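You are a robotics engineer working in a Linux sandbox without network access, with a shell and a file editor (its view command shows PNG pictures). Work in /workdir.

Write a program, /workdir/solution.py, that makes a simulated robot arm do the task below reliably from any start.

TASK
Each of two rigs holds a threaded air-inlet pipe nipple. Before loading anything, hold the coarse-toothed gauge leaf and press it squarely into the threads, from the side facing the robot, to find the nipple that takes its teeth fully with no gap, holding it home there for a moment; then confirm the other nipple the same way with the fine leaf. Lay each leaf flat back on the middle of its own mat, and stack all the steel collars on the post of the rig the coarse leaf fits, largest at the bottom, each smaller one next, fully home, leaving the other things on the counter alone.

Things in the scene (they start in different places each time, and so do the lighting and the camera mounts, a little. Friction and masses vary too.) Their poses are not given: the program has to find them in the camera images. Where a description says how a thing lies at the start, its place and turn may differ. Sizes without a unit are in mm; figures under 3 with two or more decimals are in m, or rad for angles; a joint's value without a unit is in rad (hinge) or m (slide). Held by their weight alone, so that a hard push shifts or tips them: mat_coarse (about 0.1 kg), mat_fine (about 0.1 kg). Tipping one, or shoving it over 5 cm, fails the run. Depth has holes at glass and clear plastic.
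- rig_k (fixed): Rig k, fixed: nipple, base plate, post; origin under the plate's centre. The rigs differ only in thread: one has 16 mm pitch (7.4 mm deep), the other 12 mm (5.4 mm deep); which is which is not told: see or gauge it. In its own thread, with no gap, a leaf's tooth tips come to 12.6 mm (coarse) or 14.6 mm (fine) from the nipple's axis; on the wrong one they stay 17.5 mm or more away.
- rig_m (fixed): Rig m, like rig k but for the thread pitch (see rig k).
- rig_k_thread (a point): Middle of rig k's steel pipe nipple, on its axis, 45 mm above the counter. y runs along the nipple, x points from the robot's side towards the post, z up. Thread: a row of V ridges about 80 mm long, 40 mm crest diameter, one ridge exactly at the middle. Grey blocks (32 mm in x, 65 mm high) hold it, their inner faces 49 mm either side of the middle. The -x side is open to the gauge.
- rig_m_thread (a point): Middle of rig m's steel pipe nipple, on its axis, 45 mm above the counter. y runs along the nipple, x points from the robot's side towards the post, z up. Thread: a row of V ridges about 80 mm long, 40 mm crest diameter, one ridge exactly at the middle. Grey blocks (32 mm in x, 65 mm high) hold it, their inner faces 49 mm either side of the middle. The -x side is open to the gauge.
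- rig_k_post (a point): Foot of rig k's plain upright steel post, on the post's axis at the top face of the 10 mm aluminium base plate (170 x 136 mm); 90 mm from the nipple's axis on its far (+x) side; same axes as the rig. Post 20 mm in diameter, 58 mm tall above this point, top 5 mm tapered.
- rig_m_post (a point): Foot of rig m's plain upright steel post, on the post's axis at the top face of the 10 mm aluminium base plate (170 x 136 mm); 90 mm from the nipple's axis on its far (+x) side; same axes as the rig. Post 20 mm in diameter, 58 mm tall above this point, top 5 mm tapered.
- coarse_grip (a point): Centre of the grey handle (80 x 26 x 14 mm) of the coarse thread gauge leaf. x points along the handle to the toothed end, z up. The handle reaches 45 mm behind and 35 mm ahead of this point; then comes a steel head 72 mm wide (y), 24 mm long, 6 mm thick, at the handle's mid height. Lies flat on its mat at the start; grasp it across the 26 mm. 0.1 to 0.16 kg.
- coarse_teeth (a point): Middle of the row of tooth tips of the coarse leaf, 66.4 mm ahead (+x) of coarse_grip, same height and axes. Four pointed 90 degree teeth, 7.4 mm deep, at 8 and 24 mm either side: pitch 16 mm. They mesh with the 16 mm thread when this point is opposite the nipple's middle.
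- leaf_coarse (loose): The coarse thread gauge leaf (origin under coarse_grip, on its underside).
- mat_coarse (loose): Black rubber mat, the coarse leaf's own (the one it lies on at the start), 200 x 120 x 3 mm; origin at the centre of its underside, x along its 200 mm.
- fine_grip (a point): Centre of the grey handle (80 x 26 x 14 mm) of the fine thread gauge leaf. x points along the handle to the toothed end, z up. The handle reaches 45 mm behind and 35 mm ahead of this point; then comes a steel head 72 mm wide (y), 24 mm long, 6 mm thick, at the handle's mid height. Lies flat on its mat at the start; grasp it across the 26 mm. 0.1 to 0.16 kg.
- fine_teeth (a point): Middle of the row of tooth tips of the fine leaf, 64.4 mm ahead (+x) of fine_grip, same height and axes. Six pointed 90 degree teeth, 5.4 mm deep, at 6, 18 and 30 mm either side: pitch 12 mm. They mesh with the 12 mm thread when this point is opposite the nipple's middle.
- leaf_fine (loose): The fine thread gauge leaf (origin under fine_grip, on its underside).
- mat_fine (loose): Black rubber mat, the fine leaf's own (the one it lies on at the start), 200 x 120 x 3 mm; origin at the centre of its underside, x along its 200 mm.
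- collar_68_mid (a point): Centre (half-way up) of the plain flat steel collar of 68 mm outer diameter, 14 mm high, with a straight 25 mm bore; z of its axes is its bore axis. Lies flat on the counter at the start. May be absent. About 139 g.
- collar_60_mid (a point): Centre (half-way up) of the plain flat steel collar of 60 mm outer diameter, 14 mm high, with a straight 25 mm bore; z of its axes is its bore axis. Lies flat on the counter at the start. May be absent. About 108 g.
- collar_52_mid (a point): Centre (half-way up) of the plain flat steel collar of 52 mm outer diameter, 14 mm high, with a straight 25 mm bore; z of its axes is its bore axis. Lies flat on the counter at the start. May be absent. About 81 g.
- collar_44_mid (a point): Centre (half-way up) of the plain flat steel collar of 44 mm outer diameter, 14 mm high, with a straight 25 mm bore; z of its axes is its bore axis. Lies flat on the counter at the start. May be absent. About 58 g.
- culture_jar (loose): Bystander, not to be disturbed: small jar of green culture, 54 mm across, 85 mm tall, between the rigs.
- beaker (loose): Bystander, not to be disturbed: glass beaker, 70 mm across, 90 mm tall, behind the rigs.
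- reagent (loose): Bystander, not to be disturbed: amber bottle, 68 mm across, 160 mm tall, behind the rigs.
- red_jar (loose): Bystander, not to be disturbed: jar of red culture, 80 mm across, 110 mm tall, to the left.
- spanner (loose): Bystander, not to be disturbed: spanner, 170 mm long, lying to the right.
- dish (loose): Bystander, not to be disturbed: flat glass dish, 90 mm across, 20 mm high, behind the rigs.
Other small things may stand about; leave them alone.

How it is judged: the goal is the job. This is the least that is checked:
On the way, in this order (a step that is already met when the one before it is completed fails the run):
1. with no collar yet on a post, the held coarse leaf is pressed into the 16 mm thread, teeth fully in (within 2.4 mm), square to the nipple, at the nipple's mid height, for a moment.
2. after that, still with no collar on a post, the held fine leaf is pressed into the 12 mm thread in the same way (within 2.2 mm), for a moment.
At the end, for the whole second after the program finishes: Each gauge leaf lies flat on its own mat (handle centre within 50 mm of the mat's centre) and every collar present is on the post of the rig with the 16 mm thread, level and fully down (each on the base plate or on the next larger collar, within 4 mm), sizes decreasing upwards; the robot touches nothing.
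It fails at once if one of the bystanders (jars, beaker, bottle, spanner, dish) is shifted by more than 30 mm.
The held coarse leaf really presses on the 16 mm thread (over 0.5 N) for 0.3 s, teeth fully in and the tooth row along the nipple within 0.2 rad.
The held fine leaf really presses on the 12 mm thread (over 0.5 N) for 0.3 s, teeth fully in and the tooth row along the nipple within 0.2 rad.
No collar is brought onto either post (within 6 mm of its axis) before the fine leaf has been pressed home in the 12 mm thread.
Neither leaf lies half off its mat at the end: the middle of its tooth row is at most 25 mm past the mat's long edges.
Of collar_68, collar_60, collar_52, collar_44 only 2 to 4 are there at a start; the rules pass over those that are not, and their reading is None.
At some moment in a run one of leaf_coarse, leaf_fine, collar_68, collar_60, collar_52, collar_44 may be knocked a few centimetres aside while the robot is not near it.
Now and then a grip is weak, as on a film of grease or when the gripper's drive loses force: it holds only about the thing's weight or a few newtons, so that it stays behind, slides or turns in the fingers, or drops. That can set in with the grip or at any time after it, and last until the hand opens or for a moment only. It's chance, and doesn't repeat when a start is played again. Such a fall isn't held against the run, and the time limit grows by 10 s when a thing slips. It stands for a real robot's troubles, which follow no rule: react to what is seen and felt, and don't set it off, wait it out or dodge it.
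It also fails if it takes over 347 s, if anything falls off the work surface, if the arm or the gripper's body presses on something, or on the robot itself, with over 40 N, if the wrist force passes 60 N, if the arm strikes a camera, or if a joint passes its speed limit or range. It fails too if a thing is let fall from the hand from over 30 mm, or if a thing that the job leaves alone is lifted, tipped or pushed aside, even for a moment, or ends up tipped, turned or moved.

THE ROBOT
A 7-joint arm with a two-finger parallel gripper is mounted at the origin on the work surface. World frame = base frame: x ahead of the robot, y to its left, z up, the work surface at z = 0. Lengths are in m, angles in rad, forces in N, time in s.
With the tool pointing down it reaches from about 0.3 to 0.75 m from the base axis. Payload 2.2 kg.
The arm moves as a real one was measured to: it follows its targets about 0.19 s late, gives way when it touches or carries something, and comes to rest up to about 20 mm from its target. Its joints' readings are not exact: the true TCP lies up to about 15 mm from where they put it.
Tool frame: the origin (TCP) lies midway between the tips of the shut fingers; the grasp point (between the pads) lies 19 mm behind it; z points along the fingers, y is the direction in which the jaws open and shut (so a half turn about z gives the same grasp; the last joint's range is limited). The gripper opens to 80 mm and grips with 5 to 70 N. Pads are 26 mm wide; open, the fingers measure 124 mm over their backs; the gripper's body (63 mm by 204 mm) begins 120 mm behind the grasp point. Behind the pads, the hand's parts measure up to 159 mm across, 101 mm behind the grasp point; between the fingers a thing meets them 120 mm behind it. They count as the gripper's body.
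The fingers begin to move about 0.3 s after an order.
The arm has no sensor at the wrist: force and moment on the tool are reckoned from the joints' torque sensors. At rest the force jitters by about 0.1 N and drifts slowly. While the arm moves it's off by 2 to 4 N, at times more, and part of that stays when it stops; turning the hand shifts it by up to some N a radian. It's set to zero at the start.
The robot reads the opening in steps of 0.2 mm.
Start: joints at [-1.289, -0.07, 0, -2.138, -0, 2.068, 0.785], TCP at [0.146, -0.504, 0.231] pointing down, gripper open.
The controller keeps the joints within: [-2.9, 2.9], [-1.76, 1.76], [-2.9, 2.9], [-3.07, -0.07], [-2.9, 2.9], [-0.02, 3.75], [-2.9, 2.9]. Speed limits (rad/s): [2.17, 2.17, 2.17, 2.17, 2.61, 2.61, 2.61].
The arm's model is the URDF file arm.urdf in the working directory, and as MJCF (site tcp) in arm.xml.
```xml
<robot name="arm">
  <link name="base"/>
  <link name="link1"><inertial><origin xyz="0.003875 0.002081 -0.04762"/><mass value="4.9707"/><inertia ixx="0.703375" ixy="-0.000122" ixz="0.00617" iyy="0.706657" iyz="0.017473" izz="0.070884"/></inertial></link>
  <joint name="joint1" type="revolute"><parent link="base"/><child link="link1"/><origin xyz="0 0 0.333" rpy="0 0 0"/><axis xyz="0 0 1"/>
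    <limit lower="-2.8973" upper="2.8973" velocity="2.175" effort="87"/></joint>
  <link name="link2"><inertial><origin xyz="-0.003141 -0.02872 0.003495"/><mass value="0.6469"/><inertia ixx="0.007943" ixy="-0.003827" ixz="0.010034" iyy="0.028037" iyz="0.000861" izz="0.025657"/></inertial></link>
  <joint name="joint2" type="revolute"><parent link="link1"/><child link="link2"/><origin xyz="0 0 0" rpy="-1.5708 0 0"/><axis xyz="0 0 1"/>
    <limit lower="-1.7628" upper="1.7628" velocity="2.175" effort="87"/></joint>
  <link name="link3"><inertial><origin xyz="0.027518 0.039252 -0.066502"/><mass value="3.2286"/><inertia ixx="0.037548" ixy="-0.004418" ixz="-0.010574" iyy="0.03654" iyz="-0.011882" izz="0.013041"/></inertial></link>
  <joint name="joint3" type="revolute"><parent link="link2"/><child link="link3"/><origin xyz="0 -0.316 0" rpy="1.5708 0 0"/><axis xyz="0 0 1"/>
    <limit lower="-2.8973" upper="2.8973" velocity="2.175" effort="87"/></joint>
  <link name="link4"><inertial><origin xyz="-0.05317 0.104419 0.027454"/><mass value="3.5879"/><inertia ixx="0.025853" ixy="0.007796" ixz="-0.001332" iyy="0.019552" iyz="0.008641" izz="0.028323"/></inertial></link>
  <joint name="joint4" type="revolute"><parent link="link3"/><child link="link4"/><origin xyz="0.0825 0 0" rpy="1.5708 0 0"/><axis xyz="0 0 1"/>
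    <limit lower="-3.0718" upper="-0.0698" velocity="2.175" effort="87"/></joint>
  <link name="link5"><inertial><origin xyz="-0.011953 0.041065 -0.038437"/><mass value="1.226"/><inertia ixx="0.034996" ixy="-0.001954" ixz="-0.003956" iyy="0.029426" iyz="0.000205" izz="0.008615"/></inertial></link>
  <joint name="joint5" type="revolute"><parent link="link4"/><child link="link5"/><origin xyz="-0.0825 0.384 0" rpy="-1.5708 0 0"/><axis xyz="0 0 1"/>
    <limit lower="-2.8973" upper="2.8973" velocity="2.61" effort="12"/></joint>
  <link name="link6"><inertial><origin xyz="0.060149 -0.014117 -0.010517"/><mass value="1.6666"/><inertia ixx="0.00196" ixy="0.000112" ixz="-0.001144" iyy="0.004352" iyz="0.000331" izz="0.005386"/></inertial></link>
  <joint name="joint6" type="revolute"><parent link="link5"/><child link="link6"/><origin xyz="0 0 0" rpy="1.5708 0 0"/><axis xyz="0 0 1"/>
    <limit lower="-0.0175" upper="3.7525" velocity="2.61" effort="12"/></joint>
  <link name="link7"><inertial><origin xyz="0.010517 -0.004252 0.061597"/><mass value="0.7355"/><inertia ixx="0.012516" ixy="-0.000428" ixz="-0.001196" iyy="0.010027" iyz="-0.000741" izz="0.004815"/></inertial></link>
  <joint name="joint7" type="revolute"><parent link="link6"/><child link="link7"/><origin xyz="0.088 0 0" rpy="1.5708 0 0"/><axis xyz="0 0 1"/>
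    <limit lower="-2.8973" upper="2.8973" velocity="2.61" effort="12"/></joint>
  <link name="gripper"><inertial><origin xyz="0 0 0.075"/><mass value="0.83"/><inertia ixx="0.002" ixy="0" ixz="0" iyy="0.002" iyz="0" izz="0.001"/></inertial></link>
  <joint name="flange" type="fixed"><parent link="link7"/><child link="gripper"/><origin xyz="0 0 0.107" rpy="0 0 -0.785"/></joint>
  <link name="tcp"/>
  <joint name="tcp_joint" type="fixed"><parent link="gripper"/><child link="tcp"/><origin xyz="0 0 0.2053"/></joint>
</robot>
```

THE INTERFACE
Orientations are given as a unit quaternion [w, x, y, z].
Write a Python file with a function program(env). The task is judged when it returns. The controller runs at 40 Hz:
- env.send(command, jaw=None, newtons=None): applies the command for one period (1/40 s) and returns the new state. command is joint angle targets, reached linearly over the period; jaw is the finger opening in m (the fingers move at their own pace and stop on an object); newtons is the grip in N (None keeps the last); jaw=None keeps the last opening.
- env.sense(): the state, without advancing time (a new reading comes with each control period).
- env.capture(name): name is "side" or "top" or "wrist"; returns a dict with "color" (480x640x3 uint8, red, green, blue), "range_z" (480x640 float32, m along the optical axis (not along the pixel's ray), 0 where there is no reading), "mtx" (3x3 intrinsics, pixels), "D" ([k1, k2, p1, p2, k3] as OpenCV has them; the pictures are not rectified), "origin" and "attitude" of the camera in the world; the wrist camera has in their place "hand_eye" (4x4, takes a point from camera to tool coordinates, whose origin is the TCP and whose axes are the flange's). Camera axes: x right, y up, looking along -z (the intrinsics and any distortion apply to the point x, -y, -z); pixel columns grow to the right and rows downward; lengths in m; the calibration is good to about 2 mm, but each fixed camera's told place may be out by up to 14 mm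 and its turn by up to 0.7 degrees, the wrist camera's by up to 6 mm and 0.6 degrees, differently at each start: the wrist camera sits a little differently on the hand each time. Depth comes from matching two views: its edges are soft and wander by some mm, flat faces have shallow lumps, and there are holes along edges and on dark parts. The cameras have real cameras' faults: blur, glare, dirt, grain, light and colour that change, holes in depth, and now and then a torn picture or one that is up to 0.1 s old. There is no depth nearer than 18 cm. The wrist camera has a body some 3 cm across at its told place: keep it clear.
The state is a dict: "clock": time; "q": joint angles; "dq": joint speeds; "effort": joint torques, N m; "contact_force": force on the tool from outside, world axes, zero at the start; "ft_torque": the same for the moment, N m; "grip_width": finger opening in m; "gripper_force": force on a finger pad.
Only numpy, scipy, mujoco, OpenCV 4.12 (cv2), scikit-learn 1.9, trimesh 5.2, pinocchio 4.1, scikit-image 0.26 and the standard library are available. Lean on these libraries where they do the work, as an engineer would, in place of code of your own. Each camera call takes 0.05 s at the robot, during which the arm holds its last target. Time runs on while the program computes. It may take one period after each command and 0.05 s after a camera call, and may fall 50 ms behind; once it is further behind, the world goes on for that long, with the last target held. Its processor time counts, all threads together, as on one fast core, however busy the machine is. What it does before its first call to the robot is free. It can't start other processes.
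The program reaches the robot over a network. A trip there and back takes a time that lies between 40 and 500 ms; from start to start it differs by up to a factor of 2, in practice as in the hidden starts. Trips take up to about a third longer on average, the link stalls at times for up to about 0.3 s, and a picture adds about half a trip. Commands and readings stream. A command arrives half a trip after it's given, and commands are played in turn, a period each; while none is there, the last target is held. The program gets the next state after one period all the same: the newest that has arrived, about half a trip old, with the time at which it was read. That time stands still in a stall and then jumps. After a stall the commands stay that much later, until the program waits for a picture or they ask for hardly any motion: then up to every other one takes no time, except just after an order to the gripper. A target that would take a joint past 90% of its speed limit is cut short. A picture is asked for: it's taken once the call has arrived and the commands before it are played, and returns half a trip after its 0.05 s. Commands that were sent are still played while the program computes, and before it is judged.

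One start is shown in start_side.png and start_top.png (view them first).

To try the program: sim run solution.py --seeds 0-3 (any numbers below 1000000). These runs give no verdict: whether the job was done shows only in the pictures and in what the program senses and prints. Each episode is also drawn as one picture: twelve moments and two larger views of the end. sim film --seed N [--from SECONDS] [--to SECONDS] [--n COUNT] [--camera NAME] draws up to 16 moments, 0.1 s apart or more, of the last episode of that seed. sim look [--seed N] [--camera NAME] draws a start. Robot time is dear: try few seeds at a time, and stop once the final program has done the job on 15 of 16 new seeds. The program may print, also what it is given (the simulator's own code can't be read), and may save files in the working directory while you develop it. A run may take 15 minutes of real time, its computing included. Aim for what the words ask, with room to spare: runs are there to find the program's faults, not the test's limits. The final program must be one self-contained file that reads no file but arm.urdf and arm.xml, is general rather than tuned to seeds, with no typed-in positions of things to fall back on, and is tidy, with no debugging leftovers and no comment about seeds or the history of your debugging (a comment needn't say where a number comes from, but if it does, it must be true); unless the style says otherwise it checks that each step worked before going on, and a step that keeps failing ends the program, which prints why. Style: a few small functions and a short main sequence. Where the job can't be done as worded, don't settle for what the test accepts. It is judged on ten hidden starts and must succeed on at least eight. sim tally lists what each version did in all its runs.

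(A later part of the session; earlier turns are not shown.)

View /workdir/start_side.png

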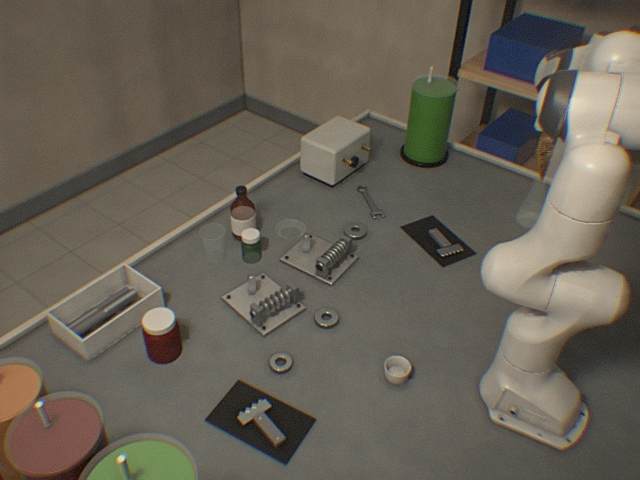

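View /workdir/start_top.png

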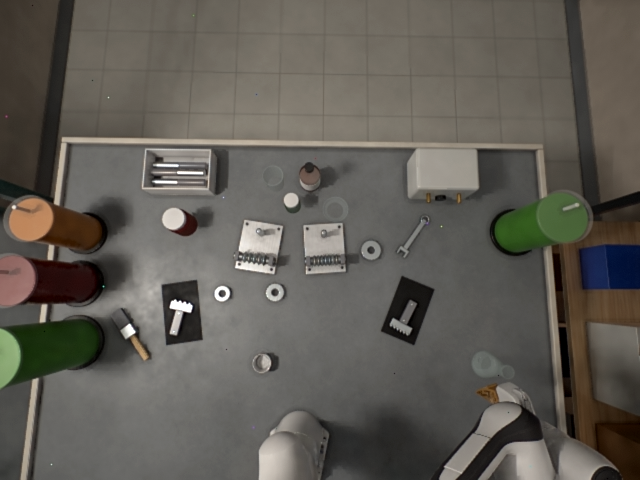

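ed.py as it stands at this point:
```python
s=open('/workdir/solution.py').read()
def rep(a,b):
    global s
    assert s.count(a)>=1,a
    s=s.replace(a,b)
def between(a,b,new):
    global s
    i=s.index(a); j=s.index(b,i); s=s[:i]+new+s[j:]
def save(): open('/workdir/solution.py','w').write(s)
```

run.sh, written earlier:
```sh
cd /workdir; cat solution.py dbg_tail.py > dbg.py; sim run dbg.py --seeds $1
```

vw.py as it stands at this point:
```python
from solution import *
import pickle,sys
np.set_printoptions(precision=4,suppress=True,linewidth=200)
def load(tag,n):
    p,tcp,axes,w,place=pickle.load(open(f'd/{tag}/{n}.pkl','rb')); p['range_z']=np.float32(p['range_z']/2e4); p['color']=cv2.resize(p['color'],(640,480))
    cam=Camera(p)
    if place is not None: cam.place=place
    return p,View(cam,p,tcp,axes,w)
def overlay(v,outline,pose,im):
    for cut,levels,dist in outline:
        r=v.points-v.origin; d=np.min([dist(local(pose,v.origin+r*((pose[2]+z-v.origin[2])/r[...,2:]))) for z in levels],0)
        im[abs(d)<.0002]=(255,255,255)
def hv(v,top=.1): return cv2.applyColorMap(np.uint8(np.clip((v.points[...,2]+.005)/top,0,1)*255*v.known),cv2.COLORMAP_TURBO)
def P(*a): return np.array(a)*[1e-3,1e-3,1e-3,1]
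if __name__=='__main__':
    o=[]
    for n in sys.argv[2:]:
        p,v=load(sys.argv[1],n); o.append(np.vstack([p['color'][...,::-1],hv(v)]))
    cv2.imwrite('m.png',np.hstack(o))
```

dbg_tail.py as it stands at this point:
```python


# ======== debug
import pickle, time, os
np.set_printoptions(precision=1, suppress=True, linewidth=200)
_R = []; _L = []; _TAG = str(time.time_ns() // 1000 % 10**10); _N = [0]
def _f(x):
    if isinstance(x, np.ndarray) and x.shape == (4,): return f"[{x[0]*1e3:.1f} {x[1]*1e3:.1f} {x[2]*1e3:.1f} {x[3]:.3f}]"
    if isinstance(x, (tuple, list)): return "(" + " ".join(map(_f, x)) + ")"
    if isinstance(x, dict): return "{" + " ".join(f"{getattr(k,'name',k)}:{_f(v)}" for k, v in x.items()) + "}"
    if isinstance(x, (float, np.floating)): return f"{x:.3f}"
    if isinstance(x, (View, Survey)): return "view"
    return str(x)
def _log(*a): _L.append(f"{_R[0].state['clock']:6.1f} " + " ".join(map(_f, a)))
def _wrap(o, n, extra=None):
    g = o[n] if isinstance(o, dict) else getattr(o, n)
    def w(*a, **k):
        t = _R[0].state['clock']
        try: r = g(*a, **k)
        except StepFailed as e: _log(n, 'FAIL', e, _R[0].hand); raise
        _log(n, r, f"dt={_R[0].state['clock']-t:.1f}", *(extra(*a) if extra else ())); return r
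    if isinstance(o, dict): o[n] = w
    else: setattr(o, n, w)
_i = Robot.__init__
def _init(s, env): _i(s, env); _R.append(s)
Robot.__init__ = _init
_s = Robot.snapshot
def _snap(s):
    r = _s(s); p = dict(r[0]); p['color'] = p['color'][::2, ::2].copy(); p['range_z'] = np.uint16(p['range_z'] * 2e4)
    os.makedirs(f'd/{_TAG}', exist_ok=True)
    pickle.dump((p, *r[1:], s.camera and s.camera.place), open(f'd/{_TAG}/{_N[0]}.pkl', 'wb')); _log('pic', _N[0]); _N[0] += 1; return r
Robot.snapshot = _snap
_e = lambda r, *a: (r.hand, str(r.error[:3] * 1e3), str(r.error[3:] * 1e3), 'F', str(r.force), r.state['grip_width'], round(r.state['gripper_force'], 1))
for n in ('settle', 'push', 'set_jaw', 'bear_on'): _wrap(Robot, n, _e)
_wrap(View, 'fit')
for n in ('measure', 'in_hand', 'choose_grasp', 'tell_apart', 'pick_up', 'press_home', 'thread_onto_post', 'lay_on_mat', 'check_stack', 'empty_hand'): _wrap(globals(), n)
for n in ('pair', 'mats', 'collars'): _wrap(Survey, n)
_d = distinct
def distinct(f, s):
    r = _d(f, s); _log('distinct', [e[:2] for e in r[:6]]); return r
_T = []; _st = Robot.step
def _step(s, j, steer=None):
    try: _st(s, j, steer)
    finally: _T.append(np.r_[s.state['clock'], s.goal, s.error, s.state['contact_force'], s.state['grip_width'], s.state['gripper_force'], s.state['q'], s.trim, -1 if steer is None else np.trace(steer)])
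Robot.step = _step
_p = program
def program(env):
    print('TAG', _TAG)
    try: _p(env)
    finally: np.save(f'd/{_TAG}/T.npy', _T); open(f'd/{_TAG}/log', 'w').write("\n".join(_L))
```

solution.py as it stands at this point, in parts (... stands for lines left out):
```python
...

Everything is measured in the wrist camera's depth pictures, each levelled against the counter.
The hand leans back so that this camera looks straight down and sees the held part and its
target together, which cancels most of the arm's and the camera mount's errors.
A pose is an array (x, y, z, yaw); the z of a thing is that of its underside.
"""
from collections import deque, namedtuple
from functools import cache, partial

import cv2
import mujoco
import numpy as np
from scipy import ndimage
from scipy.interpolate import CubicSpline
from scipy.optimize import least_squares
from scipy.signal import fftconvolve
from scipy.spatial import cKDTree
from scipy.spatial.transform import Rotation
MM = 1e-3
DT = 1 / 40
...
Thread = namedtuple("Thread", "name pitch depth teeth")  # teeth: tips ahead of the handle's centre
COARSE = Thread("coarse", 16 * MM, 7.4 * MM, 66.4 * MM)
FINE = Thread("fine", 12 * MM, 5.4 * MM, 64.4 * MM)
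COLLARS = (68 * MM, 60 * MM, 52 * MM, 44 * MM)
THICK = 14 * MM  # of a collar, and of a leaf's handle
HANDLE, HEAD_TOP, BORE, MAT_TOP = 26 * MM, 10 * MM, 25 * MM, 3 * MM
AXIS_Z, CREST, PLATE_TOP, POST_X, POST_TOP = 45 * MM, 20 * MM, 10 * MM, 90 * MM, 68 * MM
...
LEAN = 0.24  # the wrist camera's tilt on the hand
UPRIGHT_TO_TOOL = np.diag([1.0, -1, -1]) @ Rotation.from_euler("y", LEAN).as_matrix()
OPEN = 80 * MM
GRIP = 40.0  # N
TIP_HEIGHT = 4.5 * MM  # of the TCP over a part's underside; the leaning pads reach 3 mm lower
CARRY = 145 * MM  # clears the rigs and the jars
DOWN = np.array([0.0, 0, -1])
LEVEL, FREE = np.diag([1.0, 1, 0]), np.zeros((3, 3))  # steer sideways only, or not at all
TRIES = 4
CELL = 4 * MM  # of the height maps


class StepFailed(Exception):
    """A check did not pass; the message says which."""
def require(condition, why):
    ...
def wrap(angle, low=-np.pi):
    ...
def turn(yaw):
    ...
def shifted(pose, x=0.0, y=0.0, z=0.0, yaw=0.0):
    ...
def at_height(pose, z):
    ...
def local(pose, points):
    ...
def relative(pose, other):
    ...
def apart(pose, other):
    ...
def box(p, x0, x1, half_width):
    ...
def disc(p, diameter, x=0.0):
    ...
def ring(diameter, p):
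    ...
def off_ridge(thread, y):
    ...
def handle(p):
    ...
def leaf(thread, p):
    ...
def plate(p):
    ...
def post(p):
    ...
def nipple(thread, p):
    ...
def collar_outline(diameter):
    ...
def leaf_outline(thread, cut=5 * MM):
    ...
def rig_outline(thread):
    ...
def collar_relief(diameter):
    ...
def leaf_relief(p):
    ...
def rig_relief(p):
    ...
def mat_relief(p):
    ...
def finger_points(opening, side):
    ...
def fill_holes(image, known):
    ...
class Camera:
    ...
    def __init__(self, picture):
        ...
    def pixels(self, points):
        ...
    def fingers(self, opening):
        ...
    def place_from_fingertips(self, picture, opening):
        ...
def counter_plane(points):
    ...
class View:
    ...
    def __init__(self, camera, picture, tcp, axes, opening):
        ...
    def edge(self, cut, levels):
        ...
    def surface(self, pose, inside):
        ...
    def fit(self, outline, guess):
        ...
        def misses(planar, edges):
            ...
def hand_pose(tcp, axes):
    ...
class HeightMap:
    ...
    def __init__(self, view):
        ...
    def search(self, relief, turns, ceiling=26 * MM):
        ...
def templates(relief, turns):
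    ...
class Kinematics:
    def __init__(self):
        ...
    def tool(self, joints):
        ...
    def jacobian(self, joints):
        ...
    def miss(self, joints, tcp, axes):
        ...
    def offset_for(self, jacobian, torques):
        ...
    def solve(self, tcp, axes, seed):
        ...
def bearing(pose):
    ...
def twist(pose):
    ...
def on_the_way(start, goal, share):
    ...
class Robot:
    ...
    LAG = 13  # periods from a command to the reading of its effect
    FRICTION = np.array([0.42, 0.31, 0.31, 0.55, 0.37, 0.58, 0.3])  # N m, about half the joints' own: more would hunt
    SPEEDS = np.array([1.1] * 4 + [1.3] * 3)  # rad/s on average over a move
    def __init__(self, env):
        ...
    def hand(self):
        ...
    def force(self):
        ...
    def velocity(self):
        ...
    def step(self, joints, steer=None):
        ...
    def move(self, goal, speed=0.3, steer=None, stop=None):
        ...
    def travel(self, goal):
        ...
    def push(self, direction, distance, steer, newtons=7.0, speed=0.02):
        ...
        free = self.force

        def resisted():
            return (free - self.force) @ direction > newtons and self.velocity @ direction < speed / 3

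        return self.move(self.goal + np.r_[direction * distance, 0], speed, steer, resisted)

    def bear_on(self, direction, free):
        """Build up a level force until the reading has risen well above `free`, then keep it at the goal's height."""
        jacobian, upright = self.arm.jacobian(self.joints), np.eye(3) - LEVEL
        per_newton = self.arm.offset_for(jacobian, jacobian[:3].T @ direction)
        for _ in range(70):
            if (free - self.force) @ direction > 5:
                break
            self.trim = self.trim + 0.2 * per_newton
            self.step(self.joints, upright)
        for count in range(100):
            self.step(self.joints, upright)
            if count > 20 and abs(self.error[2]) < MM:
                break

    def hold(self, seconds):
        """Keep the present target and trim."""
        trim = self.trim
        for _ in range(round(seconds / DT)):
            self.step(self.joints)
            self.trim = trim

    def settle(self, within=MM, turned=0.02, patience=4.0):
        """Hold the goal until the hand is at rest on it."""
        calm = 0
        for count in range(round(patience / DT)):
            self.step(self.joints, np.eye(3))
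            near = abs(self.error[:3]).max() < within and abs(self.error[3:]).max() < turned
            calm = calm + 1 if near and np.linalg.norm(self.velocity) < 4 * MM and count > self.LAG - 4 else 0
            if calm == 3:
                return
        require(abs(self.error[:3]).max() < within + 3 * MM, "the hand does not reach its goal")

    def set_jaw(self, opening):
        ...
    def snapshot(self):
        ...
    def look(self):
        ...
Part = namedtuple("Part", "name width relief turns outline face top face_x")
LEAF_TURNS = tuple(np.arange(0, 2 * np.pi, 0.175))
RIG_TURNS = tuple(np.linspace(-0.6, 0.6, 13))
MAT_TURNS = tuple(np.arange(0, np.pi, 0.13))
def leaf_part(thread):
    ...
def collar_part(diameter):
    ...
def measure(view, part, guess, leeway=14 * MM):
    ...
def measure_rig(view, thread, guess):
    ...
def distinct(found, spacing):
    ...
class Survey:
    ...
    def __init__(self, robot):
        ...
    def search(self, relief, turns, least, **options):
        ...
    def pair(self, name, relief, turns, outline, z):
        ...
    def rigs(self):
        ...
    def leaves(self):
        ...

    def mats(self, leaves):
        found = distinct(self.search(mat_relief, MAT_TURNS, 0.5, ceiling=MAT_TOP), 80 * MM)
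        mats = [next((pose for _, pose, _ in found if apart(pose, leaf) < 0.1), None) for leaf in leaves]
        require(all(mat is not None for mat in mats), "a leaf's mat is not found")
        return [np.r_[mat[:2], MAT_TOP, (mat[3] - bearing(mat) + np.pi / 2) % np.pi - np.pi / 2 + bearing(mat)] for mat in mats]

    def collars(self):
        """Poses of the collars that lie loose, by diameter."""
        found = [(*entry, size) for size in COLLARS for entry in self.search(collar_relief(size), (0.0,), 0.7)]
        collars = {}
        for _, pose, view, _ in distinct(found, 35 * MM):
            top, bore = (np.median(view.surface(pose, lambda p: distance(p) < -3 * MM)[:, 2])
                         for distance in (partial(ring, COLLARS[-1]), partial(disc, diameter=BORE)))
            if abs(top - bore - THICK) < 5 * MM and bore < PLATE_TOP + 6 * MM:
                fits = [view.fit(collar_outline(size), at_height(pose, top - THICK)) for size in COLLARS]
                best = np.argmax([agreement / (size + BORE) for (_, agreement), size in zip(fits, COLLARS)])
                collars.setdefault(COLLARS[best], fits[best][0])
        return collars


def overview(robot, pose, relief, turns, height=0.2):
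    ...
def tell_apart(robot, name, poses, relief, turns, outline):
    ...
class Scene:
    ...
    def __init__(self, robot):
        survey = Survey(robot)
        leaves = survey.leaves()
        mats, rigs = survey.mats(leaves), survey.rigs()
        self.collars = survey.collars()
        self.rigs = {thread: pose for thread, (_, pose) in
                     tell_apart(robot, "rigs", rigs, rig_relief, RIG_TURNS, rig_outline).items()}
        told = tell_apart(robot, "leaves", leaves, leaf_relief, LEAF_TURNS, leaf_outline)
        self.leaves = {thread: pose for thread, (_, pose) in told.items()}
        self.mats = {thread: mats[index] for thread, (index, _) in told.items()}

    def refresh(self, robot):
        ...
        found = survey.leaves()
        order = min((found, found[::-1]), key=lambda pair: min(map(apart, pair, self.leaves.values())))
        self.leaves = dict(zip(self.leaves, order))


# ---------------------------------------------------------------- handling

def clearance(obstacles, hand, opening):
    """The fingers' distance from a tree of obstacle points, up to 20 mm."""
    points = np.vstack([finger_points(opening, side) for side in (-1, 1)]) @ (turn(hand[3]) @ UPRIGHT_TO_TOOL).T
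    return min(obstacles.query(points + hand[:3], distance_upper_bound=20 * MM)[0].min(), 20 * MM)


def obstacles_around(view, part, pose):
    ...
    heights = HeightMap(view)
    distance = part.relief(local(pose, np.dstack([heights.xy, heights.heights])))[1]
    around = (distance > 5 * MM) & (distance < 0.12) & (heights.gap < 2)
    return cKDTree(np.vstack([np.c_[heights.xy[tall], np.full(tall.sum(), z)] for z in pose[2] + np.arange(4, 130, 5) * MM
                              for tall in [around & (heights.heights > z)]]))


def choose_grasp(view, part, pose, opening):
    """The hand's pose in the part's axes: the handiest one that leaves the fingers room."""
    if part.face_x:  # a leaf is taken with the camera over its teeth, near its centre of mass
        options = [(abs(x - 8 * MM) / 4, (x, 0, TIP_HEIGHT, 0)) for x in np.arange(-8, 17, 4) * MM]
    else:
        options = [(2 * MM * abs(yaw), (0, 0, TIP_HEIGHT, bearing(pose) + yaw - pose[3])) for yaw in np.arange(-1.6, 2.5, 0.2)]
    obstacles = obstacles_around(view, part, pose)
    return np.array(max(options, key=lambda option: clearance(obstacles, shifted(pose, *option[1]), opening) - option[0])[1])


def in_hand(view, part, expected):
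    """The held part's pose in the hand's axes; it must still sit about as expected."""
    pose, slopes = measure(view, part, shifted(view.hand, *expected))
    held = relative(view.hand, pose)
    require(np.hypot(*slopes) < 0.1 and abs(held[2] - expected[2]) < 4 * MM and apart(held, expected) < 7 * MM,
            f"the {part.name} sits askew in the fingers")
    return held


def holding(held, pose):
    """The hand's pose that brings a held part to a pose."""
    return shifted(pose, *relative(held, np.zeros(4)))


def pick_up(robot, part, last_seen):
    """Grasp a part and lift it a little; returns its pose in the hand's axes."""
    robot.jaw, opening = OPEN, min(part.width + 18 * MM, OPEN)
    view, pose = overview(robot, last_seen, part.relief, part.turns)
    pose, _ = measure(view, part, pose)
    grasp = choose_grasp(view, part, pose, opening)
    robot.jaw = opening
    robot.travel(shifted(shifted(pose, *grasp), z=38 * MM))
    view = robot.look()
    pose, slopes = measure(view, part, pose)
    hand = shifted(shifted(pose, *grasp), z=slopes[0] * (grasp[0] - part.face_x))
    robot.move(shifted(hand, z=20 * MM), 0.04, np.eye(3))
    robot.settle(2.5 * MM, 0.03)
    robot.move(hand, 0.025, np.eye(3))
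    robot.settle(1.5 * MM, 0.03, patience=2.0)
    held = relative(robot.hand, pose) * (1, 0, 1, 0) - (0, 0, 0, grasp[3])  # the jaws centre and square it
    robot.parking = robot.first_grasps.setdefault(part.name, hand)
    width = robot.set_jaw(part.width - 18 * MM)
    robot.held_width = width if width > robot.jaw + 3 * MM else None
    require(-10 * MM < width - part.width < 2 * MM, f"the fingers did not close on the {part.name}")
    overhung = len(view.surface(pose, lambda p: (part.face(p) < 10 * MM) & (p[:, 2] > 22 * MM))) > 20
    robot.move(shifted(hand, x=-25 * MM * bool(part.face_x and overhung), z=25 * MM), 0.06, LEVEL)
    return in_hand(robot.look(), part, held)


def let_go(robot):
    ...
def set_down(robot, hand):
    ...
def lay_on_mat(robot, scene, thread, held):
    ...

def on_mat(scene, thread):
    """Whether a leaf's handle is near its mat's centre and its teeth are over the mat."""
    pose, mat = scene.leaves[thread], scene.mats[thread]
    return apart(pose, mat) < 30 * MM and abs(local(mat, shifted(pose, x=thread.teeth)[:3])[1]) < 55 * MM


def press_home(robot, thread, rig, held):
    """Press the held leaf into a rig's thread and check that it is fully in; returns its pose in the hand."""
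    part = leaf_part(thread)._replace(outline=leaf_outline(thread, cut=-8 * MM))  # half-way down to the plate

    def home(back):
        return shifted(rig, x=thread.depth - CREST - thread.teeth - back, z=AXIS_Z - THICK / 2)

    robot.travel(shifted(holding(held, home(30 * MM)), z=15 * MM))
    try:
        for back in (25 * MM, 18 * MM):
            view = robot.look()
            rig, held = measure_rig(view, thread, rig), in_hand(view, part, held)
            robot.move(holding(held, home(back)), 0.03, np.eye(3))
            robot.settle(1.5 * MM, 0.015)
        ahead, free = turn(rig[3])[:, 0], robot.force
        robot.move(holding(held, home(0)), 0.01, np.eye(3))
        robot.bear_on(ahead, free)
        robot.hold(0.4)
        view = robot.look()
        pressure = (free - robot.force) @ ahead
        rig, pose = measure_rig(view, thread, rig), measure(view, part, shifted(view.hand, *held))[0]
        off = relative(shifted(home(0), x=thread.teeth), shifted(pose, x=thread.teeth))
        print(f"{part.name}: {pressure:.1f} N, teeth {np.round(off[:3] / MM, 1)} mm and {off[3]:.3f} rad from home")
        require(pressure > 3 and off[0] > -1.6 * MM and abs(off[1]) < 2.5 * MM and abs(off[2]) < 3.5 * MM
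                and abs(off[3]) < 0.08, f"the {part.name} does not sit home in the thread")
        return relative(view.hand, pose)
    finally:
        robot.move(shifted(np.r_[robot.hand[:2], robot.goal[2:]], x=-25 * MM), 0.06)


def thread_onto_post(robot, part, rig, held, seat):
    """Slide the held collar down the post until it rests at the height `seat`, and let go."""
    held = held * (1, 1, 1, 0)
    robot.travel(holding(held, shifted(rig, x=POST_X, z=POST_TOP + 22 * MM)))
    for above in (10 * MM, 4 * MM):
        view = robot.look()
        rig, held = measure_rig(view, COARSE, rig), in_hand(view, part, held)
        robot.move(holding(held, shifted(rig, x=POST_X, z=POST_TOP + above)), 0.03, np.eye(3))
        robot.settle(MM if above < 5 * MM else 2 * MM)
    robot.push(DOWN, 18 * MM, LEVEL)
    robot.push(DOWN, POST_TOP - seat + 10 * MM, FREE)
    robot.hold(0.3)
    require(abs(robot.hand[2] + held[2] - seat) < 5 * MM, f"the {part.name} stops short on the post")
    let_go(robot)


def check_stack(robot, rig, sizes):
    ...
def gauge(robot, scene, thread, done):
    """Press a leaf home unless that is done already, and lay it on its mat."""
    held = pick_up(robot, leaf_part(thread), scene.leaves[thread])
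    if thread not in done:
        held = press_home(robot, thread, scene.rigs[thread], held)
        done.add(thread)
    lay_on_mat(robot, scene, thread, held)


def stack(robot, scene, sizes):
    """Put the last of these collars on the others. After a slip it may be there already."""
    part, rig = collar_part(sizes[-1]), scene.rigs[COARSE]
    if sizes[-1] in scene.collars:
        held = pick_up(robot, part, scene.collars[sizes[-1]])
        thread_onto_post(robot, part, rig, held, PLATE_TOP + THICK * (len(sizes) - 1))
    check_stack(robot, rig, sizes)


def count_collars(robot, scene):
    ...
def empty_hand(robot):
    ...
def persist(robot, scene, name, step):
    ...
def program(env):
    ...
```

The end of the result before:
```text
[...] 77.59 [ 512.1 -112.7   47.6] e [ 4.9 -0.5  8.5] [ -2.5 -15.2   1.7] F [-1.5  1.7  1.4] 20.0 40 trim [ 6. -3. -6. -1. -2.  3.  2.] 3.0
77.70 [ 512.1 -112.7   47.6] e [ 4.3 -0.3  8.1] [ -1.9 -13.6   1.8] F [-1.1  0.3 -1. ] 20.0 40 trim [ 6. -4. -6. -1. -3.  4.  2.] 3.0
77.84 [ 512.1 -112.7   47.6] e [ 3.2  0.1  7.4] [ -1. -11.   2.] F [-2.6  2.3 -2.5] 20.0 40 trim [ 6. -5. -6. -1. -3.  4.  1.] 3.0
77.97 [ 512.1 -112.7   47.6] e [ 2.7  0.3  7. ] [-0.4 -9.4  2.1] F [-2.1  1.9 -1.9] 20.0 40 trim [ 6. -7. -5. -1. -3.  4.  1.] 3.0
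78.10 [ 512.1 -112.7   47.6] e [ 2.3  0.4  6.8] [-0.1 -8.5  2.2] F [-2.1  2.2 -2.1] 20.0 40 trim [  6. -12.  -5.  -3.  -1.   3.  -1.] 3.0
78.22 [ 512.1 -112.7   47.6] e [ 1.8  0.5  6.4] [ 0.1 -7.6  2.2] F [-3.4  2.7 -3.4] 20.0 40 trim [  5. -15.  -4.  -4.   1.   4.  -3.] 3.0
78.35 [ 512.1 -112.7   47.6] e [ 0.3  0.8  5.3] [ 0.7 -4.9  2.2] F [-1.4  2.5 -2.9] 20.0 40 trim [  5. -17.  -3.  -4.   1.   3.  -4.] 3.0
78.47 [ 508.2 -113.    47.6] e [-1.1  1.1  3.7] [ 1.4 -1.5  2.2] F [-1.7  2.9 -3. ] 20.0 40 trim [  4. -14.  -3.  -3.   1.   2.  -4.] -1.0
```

```bash
cd /workdir; grep -B8 -m1 'settle FAIL' d/7442903701/log; sim film --seed 9 --from 71.5 --to 79 --n 12 --camera wrist
```

```text
  69.9 in_hand [-11.7 -0.2 -6.3 0.001] dt=0.0
  69.9 pick_up [-11.7 -0.2 -6.3 0.001] dt=10.4
  73.8 pic 21
  73.8 fit ([604.4 -108.9 0.0 0.042] 0.316) dt=0.0
  73.8 fit ([492.8 -117.9 44.2 0.032] 0.177) dt=0.0
  73.8 fit ([492.8 -117.9 44.2 0.032] 0.177) dt=0.0
  73.8 measure ([492.8 -117.9 44.2 0.032] [-0.  0.]) dt=0.0
  73.8 in_hand [-11.6 -0.1 -9.6 0.001] dt=0.0
  78.4 settle FAIL the hand does not reach its goal [512.1 -113.6 42.6 0.039]
picture: /workdir/pics/part_1_9.png
```

View /workdir/pics/part_1_9.png

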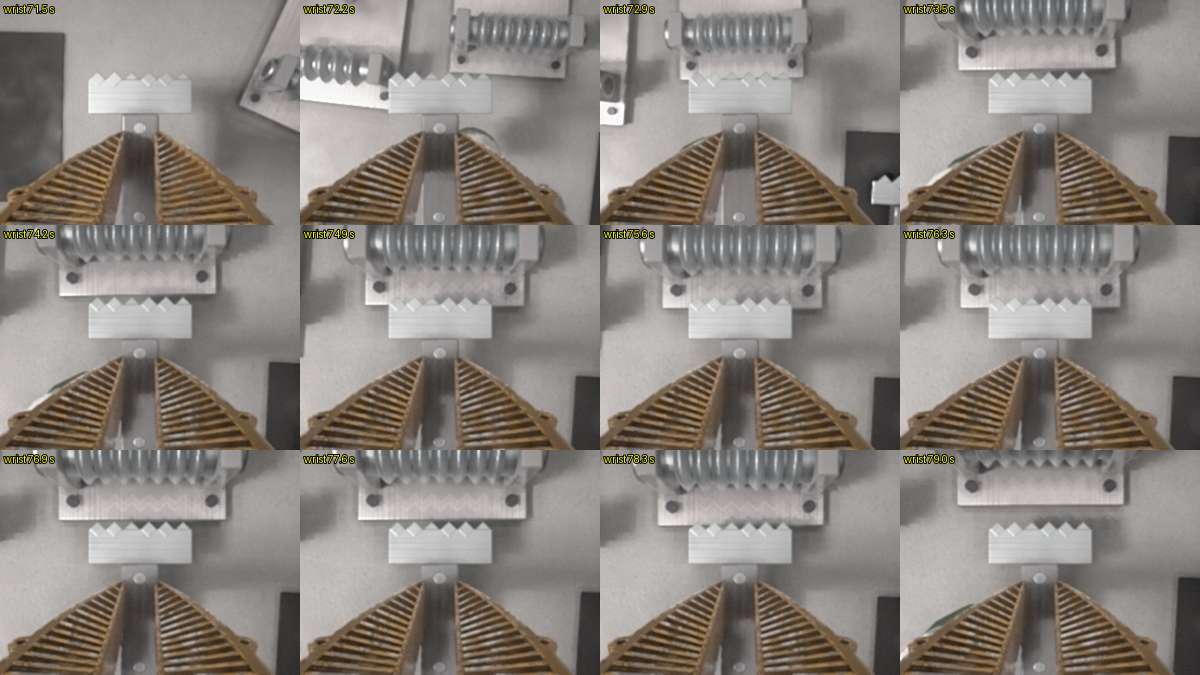

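```bash
cd /workdir; cat > t8.py <<'E'
from vw import *
import glob,os,re
for tag in sorted(os.listdir('d')):
    if not os.path.exists(f'd/{tag}/log') or tag=='2264319': continue
    L=open(f'd/{tag}/log').read(); m=re.search(r'tell_apart (.*)',L).group(1)
    rigs=[P(*map(float,x.split())) for x in re.findall(r'\[(.*?)\]',m)]
    place=pickle.load(open(f'd/{tag}/8.pkl','rb'))[4]; out=[]
    for n in range(1,6):
        p,tcp,axes,w,_=pickle.load(open(f'd/{tag}/{n}.pkl','rb')); p['range_z']=np.float32(p['range_z']/2e4); cam=Camera(p); cam.place=place; v=View(cam,p,tcp,axes,w)
        q=v.points[v.known]; q=q[(abs(q[:,2]-.086)<.006)&(abs(q[:,1])<.3)&(q[:,0]<.74)]
        if len(q)>1200: c=np.median(q,0); out.append((np.linalg.norm(c[:2]-v.origin[:2]),c))
    if out: c=min(out,key=lambda x:x[0])[1]; print(tag,(c*1e3).round(),[(local(r,c)[:2]*1e3).round() for r in rigs])
E
python t8.py; python vw.py 7442903701 3 21; sim film --seed 9 --from 73.5 --to 79 --n 4 --camera side
```

View /workdir/m.png

```text
2254123 [644. -37.  85.] [array([   9., -141.]), array([163., 136.])]
2259220 [644. -37.  85.] [array([   9., -141.]), array([163., 136.])]
2264322 [642. -27.  85.] [array([ 162., -127.]), array([ 69., 150.])]
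6969800661 [613. -16.  85.] [array([  53., -143.]), array([ 73., 257.])]
6969802072 [529.  50.  85.] [array([ -41., -138.]), array([-24., 138.])]
6969803070 [636. -17.  85.] [array([   2., -140.]), array([ 77., 131.])]
6969803777 [571.   3.  85.] [array([  11., -231.]), array([-37., 130.])]
7442903701 [470. -83.  85.] [array([ -82., -171.]), array([-133.,   33.])]
7442963532 [604.   5.  85.] [array([  44., -260.]), array([ -8., 177.])]
7442992204 [614. -21.  85.] [array([  38., -134.]), array([ 47., 199.])]
picture: /workdir/pics/part_2_9.png
```

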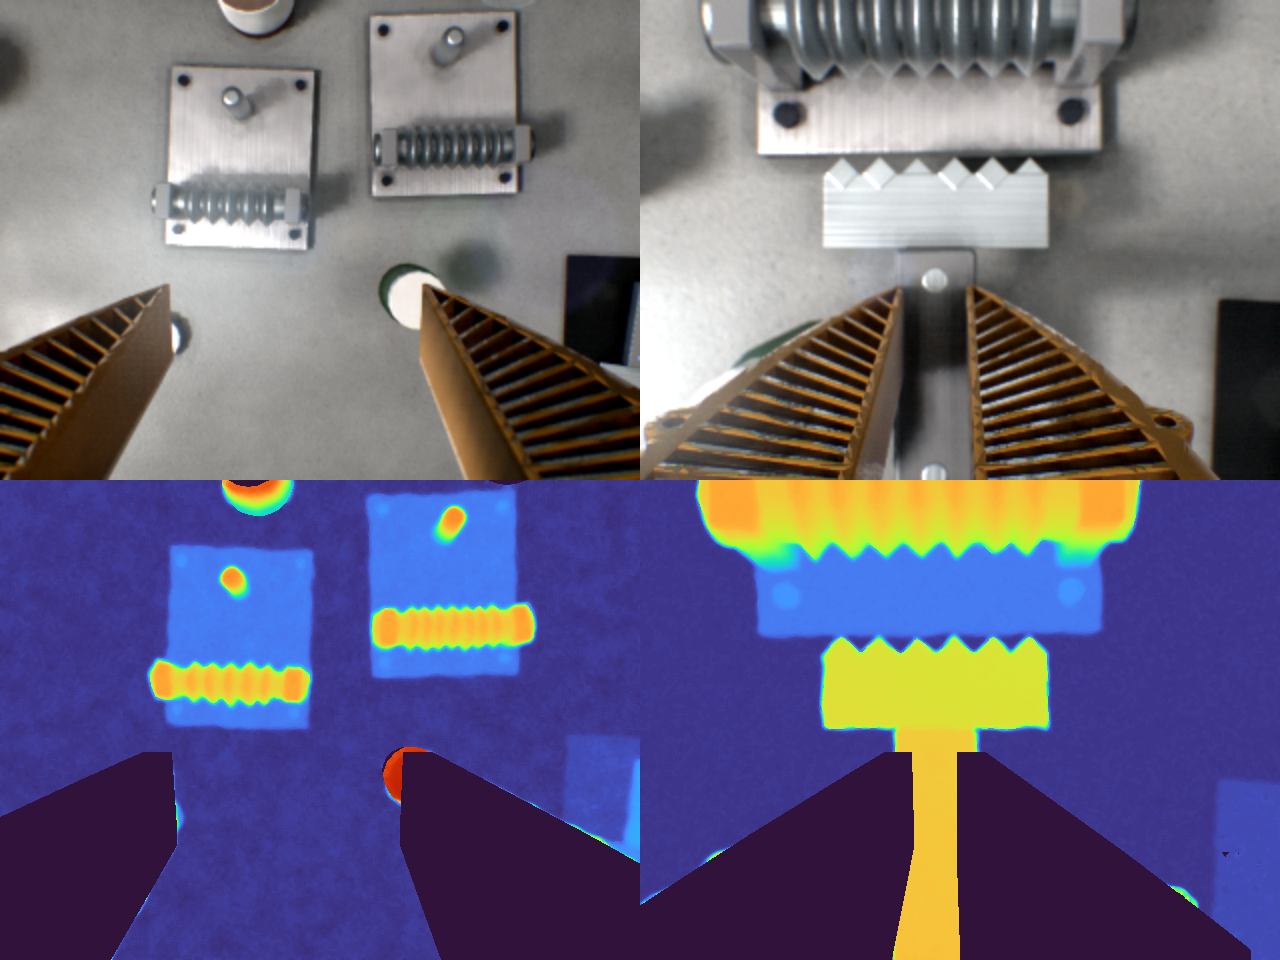

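```bash
cd /workdir; for s in $(seq 100 135); do sim look --seed $s --camera top; done | sed 's/picture: //' > looks.txt; python -c "
import cv2,numpy as np
ims=[cv2.resize(cv2.imread(f.strip())[150:350,150:470],None,fx=1,fy=1) for f in open('looks.txt')]
for k,i in enumerate(ims): cv2.putText(i,str(100+k),(2,195),0,.5,(0,255,255))
cv2.imwrite('m.png',np.vstack([np.hstack(ims[i:i+6]) for i in range(0,36,6)]))"
```

View /workdir/m.png

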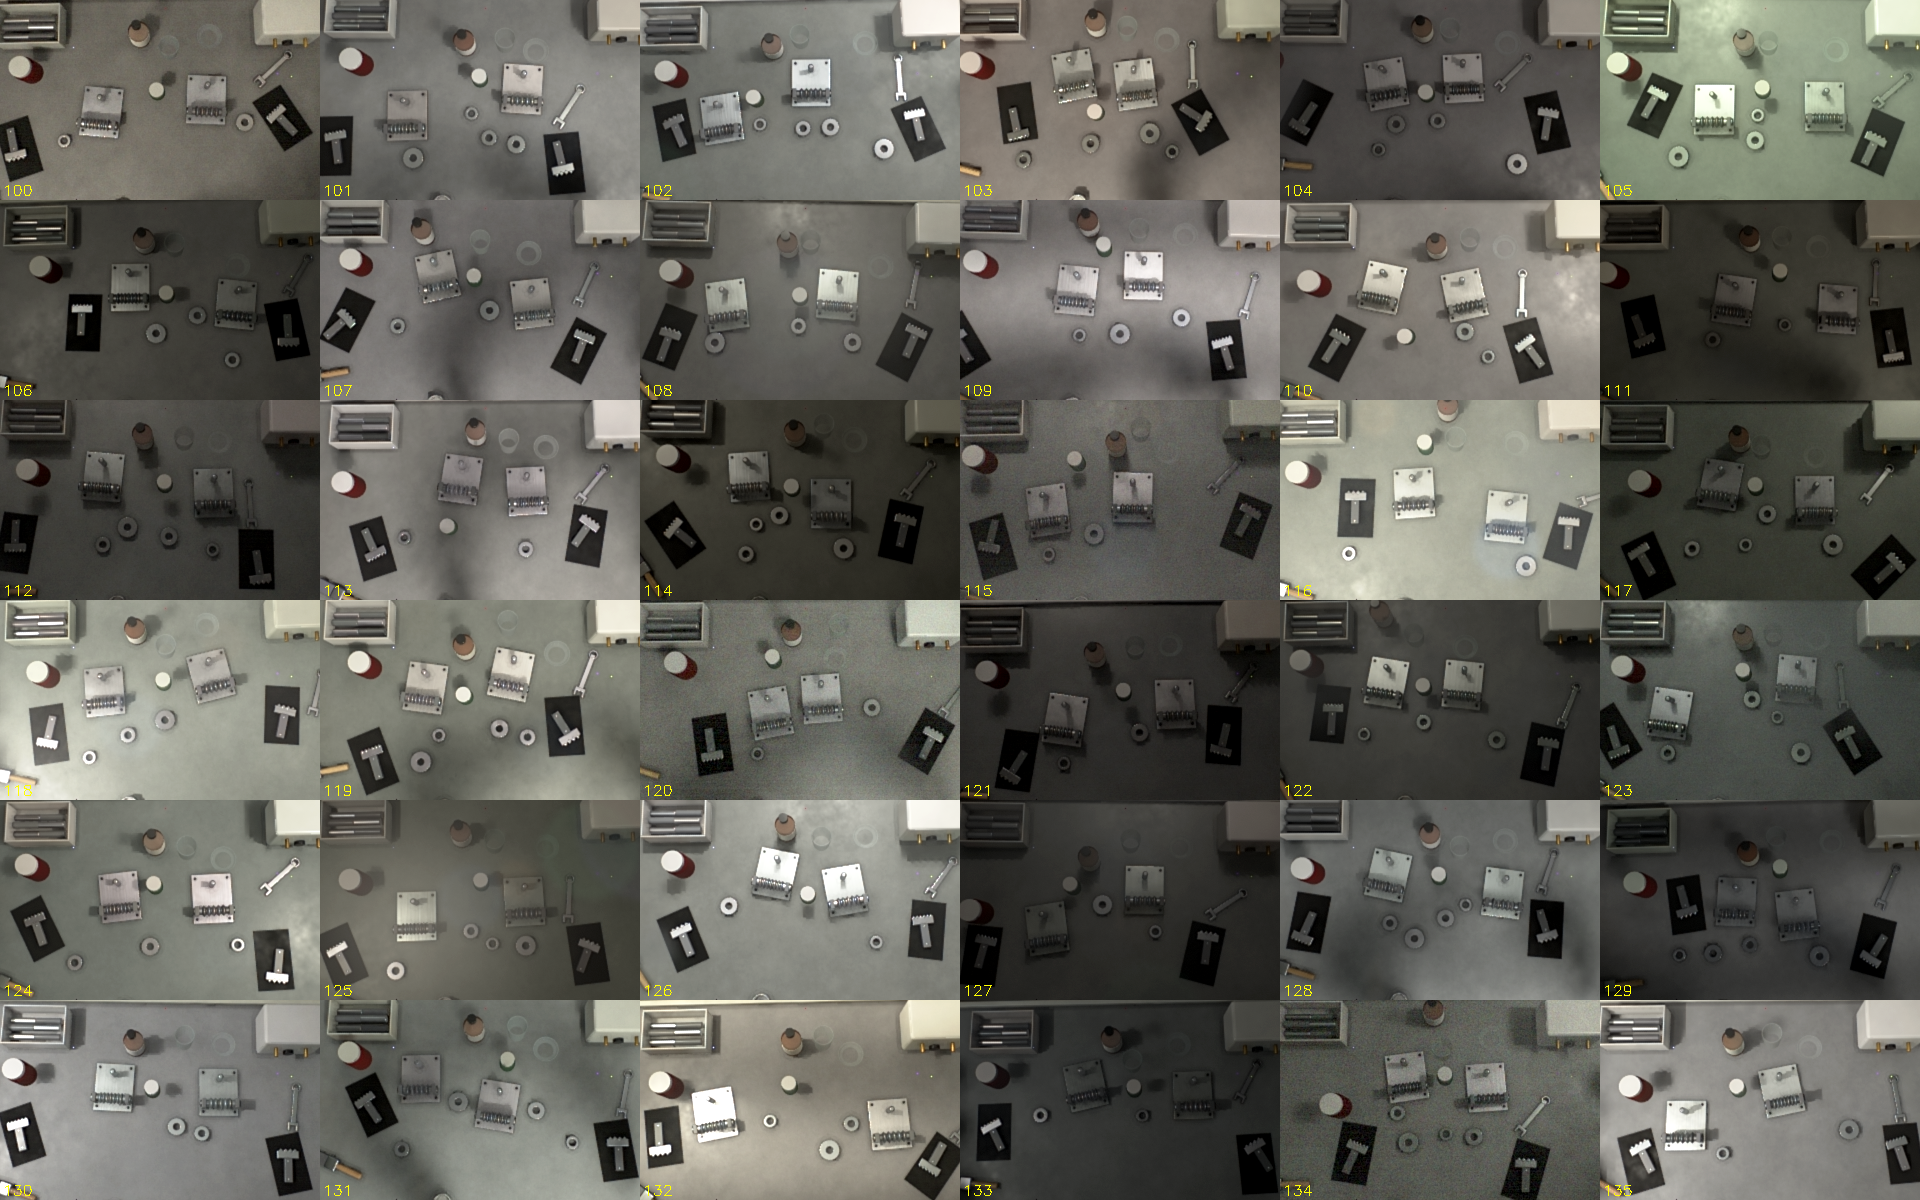

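```bash
cd /workdir; python - <<'E'
from ed import *
rep('''    def collars(self):''','''    def tall_things(self):
        """The tops of all that stands high enough to meet a carried part, each from a view close above it."""
        tops = []
        for view, heights in zip(self.views, self.maps):
            smooth = ndimage.median_filter(heights.heights, 3)
            lateral = local(view.hand, np.dstack([heights.xy, smooth]))[..., 1]
            tall = (smooth > 26 * MM) & (heights.gap < 1.5) & (abs(lateral) < 0.13)
            tops.append(np.c_[heights.xy[tall], smooth[tall]])
        return np.vstack(tops)

    def collars(self):''')
rep('''        self.leaves = {thread: pose for thread, (_, pose) in told.items()}
''','''        self.tall = survey.tall_things()
        self.tall[:, :2] += np.mean([pose[:2] for pose in self.rigs.values()], axis=0) - np.mean(rigs, axis=0)[:2]
        self.leaves = {thread: pose for thread, (_, pose) in told.items()}
''')
between('def clearance','def in_hand','''def clearance(obstacles, hand, opening, load=np.zeros((0, 3))):
    """How far the fingers, and points of a load in the hand's axes, stay from the obstacles, up to 20 mm."""
    fingers = np.vstack([finger_points(opening, side) for side in (-1, 1)]) @ UPRIGHT_TO_TOOL.T
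    points = np.vstack([fingers, load]) @ turn(hand[3]).T + hand[:3]
    return min(obstacles.query(points, distance_upper_bound=20 * MM)[0].min(), 20 * MM)


def columns(tops, floor):
    """A search tree of points filling the space under some tops."""
    return cKDTree(np.vstack([np.c_[tops[tops[:, 2] > z, :2], np.full((tops[:, 2] > z).sum(), z)]
                              for z in np.arange(floor, 0.17, 5 * MM)]))


def choose_grasp(view, tall, part, pose, opening):
    """The hand's pose in the part's axes: the handiest one that leaves the fingers room."""
    if part.face_x:  # a leaf is taken with the camera over its teeth, near its centre of mass
        options = [(abs(x - 8 * MM) / 4, (x, 0, TIP_HEIGHT, 0)) for x in np.arange(-8, 17, 4) * MM]
    else:
        options = [(2 * MM * abs(yaw), (0, 0, TIP_HEIGHT, bearing(pose) + yaw - pose[3])) for yaw in np.arange(-1.6, 2.5, 0.2)]
    heights = HeightMap(view)
    tops = np.vstack([np.dstack([heights.xy, heights.heights])[heights.gap < 2], tall])
    obstacles = columns(tops[part.relief(local(pose, tops))[1] > 5 * MM], pose[2] + 4 * MM)
    return np.array(max(options, key=lambda option: clearance(obstacles, shifted(pose, *option[1]), opening) - option[0])[1])


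def choose_entry(tall, thread, rig, held):
    """How far before the thread, and how far aside, a held leaf has room to come down."""
    obstacles = columns(tall[plate(local(rig, tall)) > 18 * MM], 25 * MM)
    grid = np.mgrid[-45:67:4, -36:37:4, 7:8].reshape(3, -1).T * MM
    load = grid[leaf(thread, grid) <= 0] @ turn(held[3]).T + held[:3]

    def room(back, aside):
        return clearance(obstacles, holding(held, at_thread(rig, thread, back, aside)), HANDLE, load)

    options = [(thread.depth + gap, aside) for gap in np.array((20, 12, 5)) * MM for aside in np.arange(-30, 31, 10) * MM]
    return max(options, key=lambda option: room(*option) + room(option[0], 0) + (option[0] - abs(option[1])) / 20)


def at_thread(rig, thread, back=0.0, aside=0.0):
    """A leaf's pose when home in the thread, or drawn back and aside from there."""
    return shifted(rig, thread.depth - CREST - thread.teeth - back, aside, AXIS_Z - THICK / 2)


''')
rep("def pick_up(robot, part, last_seen)","def pick_up(robot, scene, part, last_seen)")
rep("choose_grasp(view, part, pose, opening)","choose_grasp(view, scene.tall, part, pose, opening)")
rep("pick_up(robot, leaf_part","pick_up(robot, scene, leaf_part"); rep("pick_up(robot, part, scene","pick_up(robot, scene, part, scene")
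rep('''    held = relative(robot.hand, pose) * (1, 0, 1, 0) - (0, 0, 0, grasp[3])  # the jaws centre and square it
''','')
rep('''    overhung =''','''    held = relative(robot.hand, pose) * (1, 0, 1, 0) - (0, 0, 0, grasp[3])  # the jaws centre and square it
    overhung =''')
rep("press_home(robot, thread, scene.rigs[thread], held)","press_home(robot, scene, thread, held)")
between("def press_home","def thread_onto",'''def press_home(robot, scene, thread, held):
    """Press the held leaf into its rig's thread and check that it is fully in; returns its pose in the hand."""
    part = leaf_part(thread)._replace(outline=leaf_outline(thread, cut=-8 * MM))  # half-way down to the plate
    rig = scene.rigs[thread]
    back, aside = choose_entry(scene.tall, thread, rig, held)
    robot.travel(shifted(holding(held, at_thread(rig, thread, back, aside)), z=60 * MM))
    way_out = [robot.goal]
    try:
        for waypoint, within in (((back, aside), 3 * MM), ((min(back, 18 * MM), 0), 1.5 * MM)):
            view = robot.look()
            rig, held = measure_rig(view, thread, rig), in_hand(view, part, held)
            robot.move(holding(held, at_thread(rig, thread, *waypoint)), 0.03, STEER)
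            robot.settle(within, 0.015)
            way_out.append(robot.goal)
        ahead, free = turn(rig[3])[:, 0], robot.force
        robot.move(holding(held, at_thread(rig, thread)), 0.01, STEER)
        with robot.bearing_on(ahead, free):
            view = robot.look()
            pressure = (free - robot.force) @ ahead
        rig, pose = measure_rig(view, thread, rig), measure(view, part, shifted(view.hand, *held))[0]
        off = relative(shifted(at_thread(rig, thread), x=thread.teeth), shifted(pose, x=thread.teeth))
        print(f"{part.name}: {pressure:.1f} N, teeth {np.round(off[:3] / MM, 1)} mm and {off[3]:.3f} rad from home")
        require(pressure > 3 and off[0] > -1.2 * MM and abs(off[1]) < 2 * MM and abs(off[2]) < 3 * MM
                and abs(off[3]) < 0.08, f"the {part.name} does not sit home in the thread")
        return relative(view.hand, pose)
    finally:
        for pose in reversed(way_out):
            robot.move(pose, 0.05, STEER)


''')
rep("    def bear_on(self, direction, free):","    @contextmanager\n    def bearing_on(self, direction, free):")
rep('''        jacobian, upright = self.arm.jacobian(self.joints), np.eye(3) - LEVEL
''','''        jacobian, upright, unloaded = self.arm.jacobian(self.joints), STEER - LEVEL, self.trim
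''')
rep('''            if count > 20 and abs(self.error[2]) < MM:
                break
''','''            if count > 20 and abs(self.error[2]) < MM:
                break
        self.hold(0.4)
        yield
        self.trim = unloaded
''')
rep("from functools","from contextlib import contextmanager\nfrom functools")
rep("LEVEL, FREE = np.diag([1.0, 1, 0]), np.zeros((3, 3))  # steer sideways only, or not at all","STEER, LEVEL, FREE = np.identity(3), np.diag([1.0, 1, 0]), np.zeros((3, 3))  # correct the hand's place: all, sideways, none")
rep("np.eye(3))","STEER)")
rep('''            self.step(self.joints)
            self.trim = trim
''','''            self.step(self.joints)
            self.trim, self.sliding = trim, 0.8 * self.sliding
''')
rep('"""Keep the present target and trim."""','"""Stand still, leaving it to the joints\' friction."""')
save()
s=open('dbg_tail.py').read().replace(", 'bear_on'","").replace("'choose_grasp',","'choose_grasp', 'choose_entry',")
s=s.replace("_d = distinct","_c = clearance; _C = []\ndef clearance(*a):\n    r = _c(*a); _C.append(round(r * 1e3)); return r\ndef _wc(n):\n    g = globals()[n]\n    def w(*a):\n        _C.clear(); r = g(*a); _log(n, 'room', str(_C)); return r\n    globals()[n] = w\n_wc('choose_grasp'); _wc('choose_entry')\n_d = distinct")
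open('dbg_tail.py','w').write(s)
E
grep -n "STEER)" solution.py | head -3; grep -n "np.eye" solution.py; bash run.sh 9,103,109,113
```

```text
512:            self.step(self.joints, STEER)
776:    robot.move(shifted(hand, z=20 * MM), 0.04, STEER)
778:    robot.move(hand, 0.025, STEER)
365:        weight, elbow = np.r_[1, 1, 1, 0.3, 0.3, 0.3], 0.002 * np.eye(7)[2]
406:        self.tilt, self.rise = np.eye(3), 0.0  # what the last picture showed the joint readings to be out by
seed 9: ran (171.65 s, 6.2 s of it while the program computed)
  peaks (forces smoothed over 0.04 s; joint_speed as a share of its limit): {'wrist_N': 13.43, 'joint_speed': 0.6}
  printed:
    TAG 8208544723
    coarse leaf: 7.0 N, teeth [ 0.6  0.3 -0.5] mm and 0.005 rad from home
    fine leaf: 5.4 N, teeth [0.6 0.6 0.1] mm and 0.001 rad from home
    done: both threads gauged, 2 collars stacked
seed 103: ran (223.02 s, 7.75 s of it while the program computed)
  peaks (forces smoothed over 0.04 s; joint_speed as a share of its limit): {'wrist_N': 13.82, 'joint_speed': 0.65}
  printed:
    TAG 8209045663
    coarse leaf: 7.2 N, teeth [ 0.4  0.5 -1.3] mm and -0.000 rad from home
    fine leaf: 11.5 N, teeth [ 0.5  0.  -0.5] mm and -0.001 rad from home
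    done: both threads gauged, 4 collars stacked
seed 109: ran (225.55 s, 8.32 s of it while the program computed)
  peaks (forces smoothed over 0.04 s; joint_speed as a share of its limit): {'wrist_N': 12.53, 'joint_speed': 0.7}
  printed:
    TAG 8208098807
    gauging the coarse thread, try 1: the coarse leaf sits askew in the fingers
    coarse leaf: 6.4 N, teeth [ 0.3  0.2 -0.6] mm and -0.008 rad from home
    fine leaf: 8.3 N, teeth [ 0.7  0.1 -0.4] mm and 0.002 rad from home
    done: both threads gauged, 3 collars stacked
seed 113: ran (172.82 s, 6.42 s of it while the program computed)
  peaks (forces smoothed over 0.04 s; joint_speed as a share of its limit): {'wrist_N': 13.82, 'joint_speed': 0.57}
  printed:
    TAG 8207740995
    coarse leaf: 6.3 N, teeth [ 0.5 -0.4 -0.5] mm and -0.003 rad from home
    fine leaf: 7.0 N, teeth [ 0.4  0.3 -1.2] mm and -0.008 rad from home
    done: both threads gauged, 2 collars stacked
seed 9 drawn, picture: /workdir/pics/film_27_9.png
seed 103 drawn, picture: /workdir/pics/film_27_103.png
seed 109 drawn, picture: /workdir/pics/film_27_109.png
seed 113 drawn, picture: /workdir/pics/film_27_113.png
4 run
```

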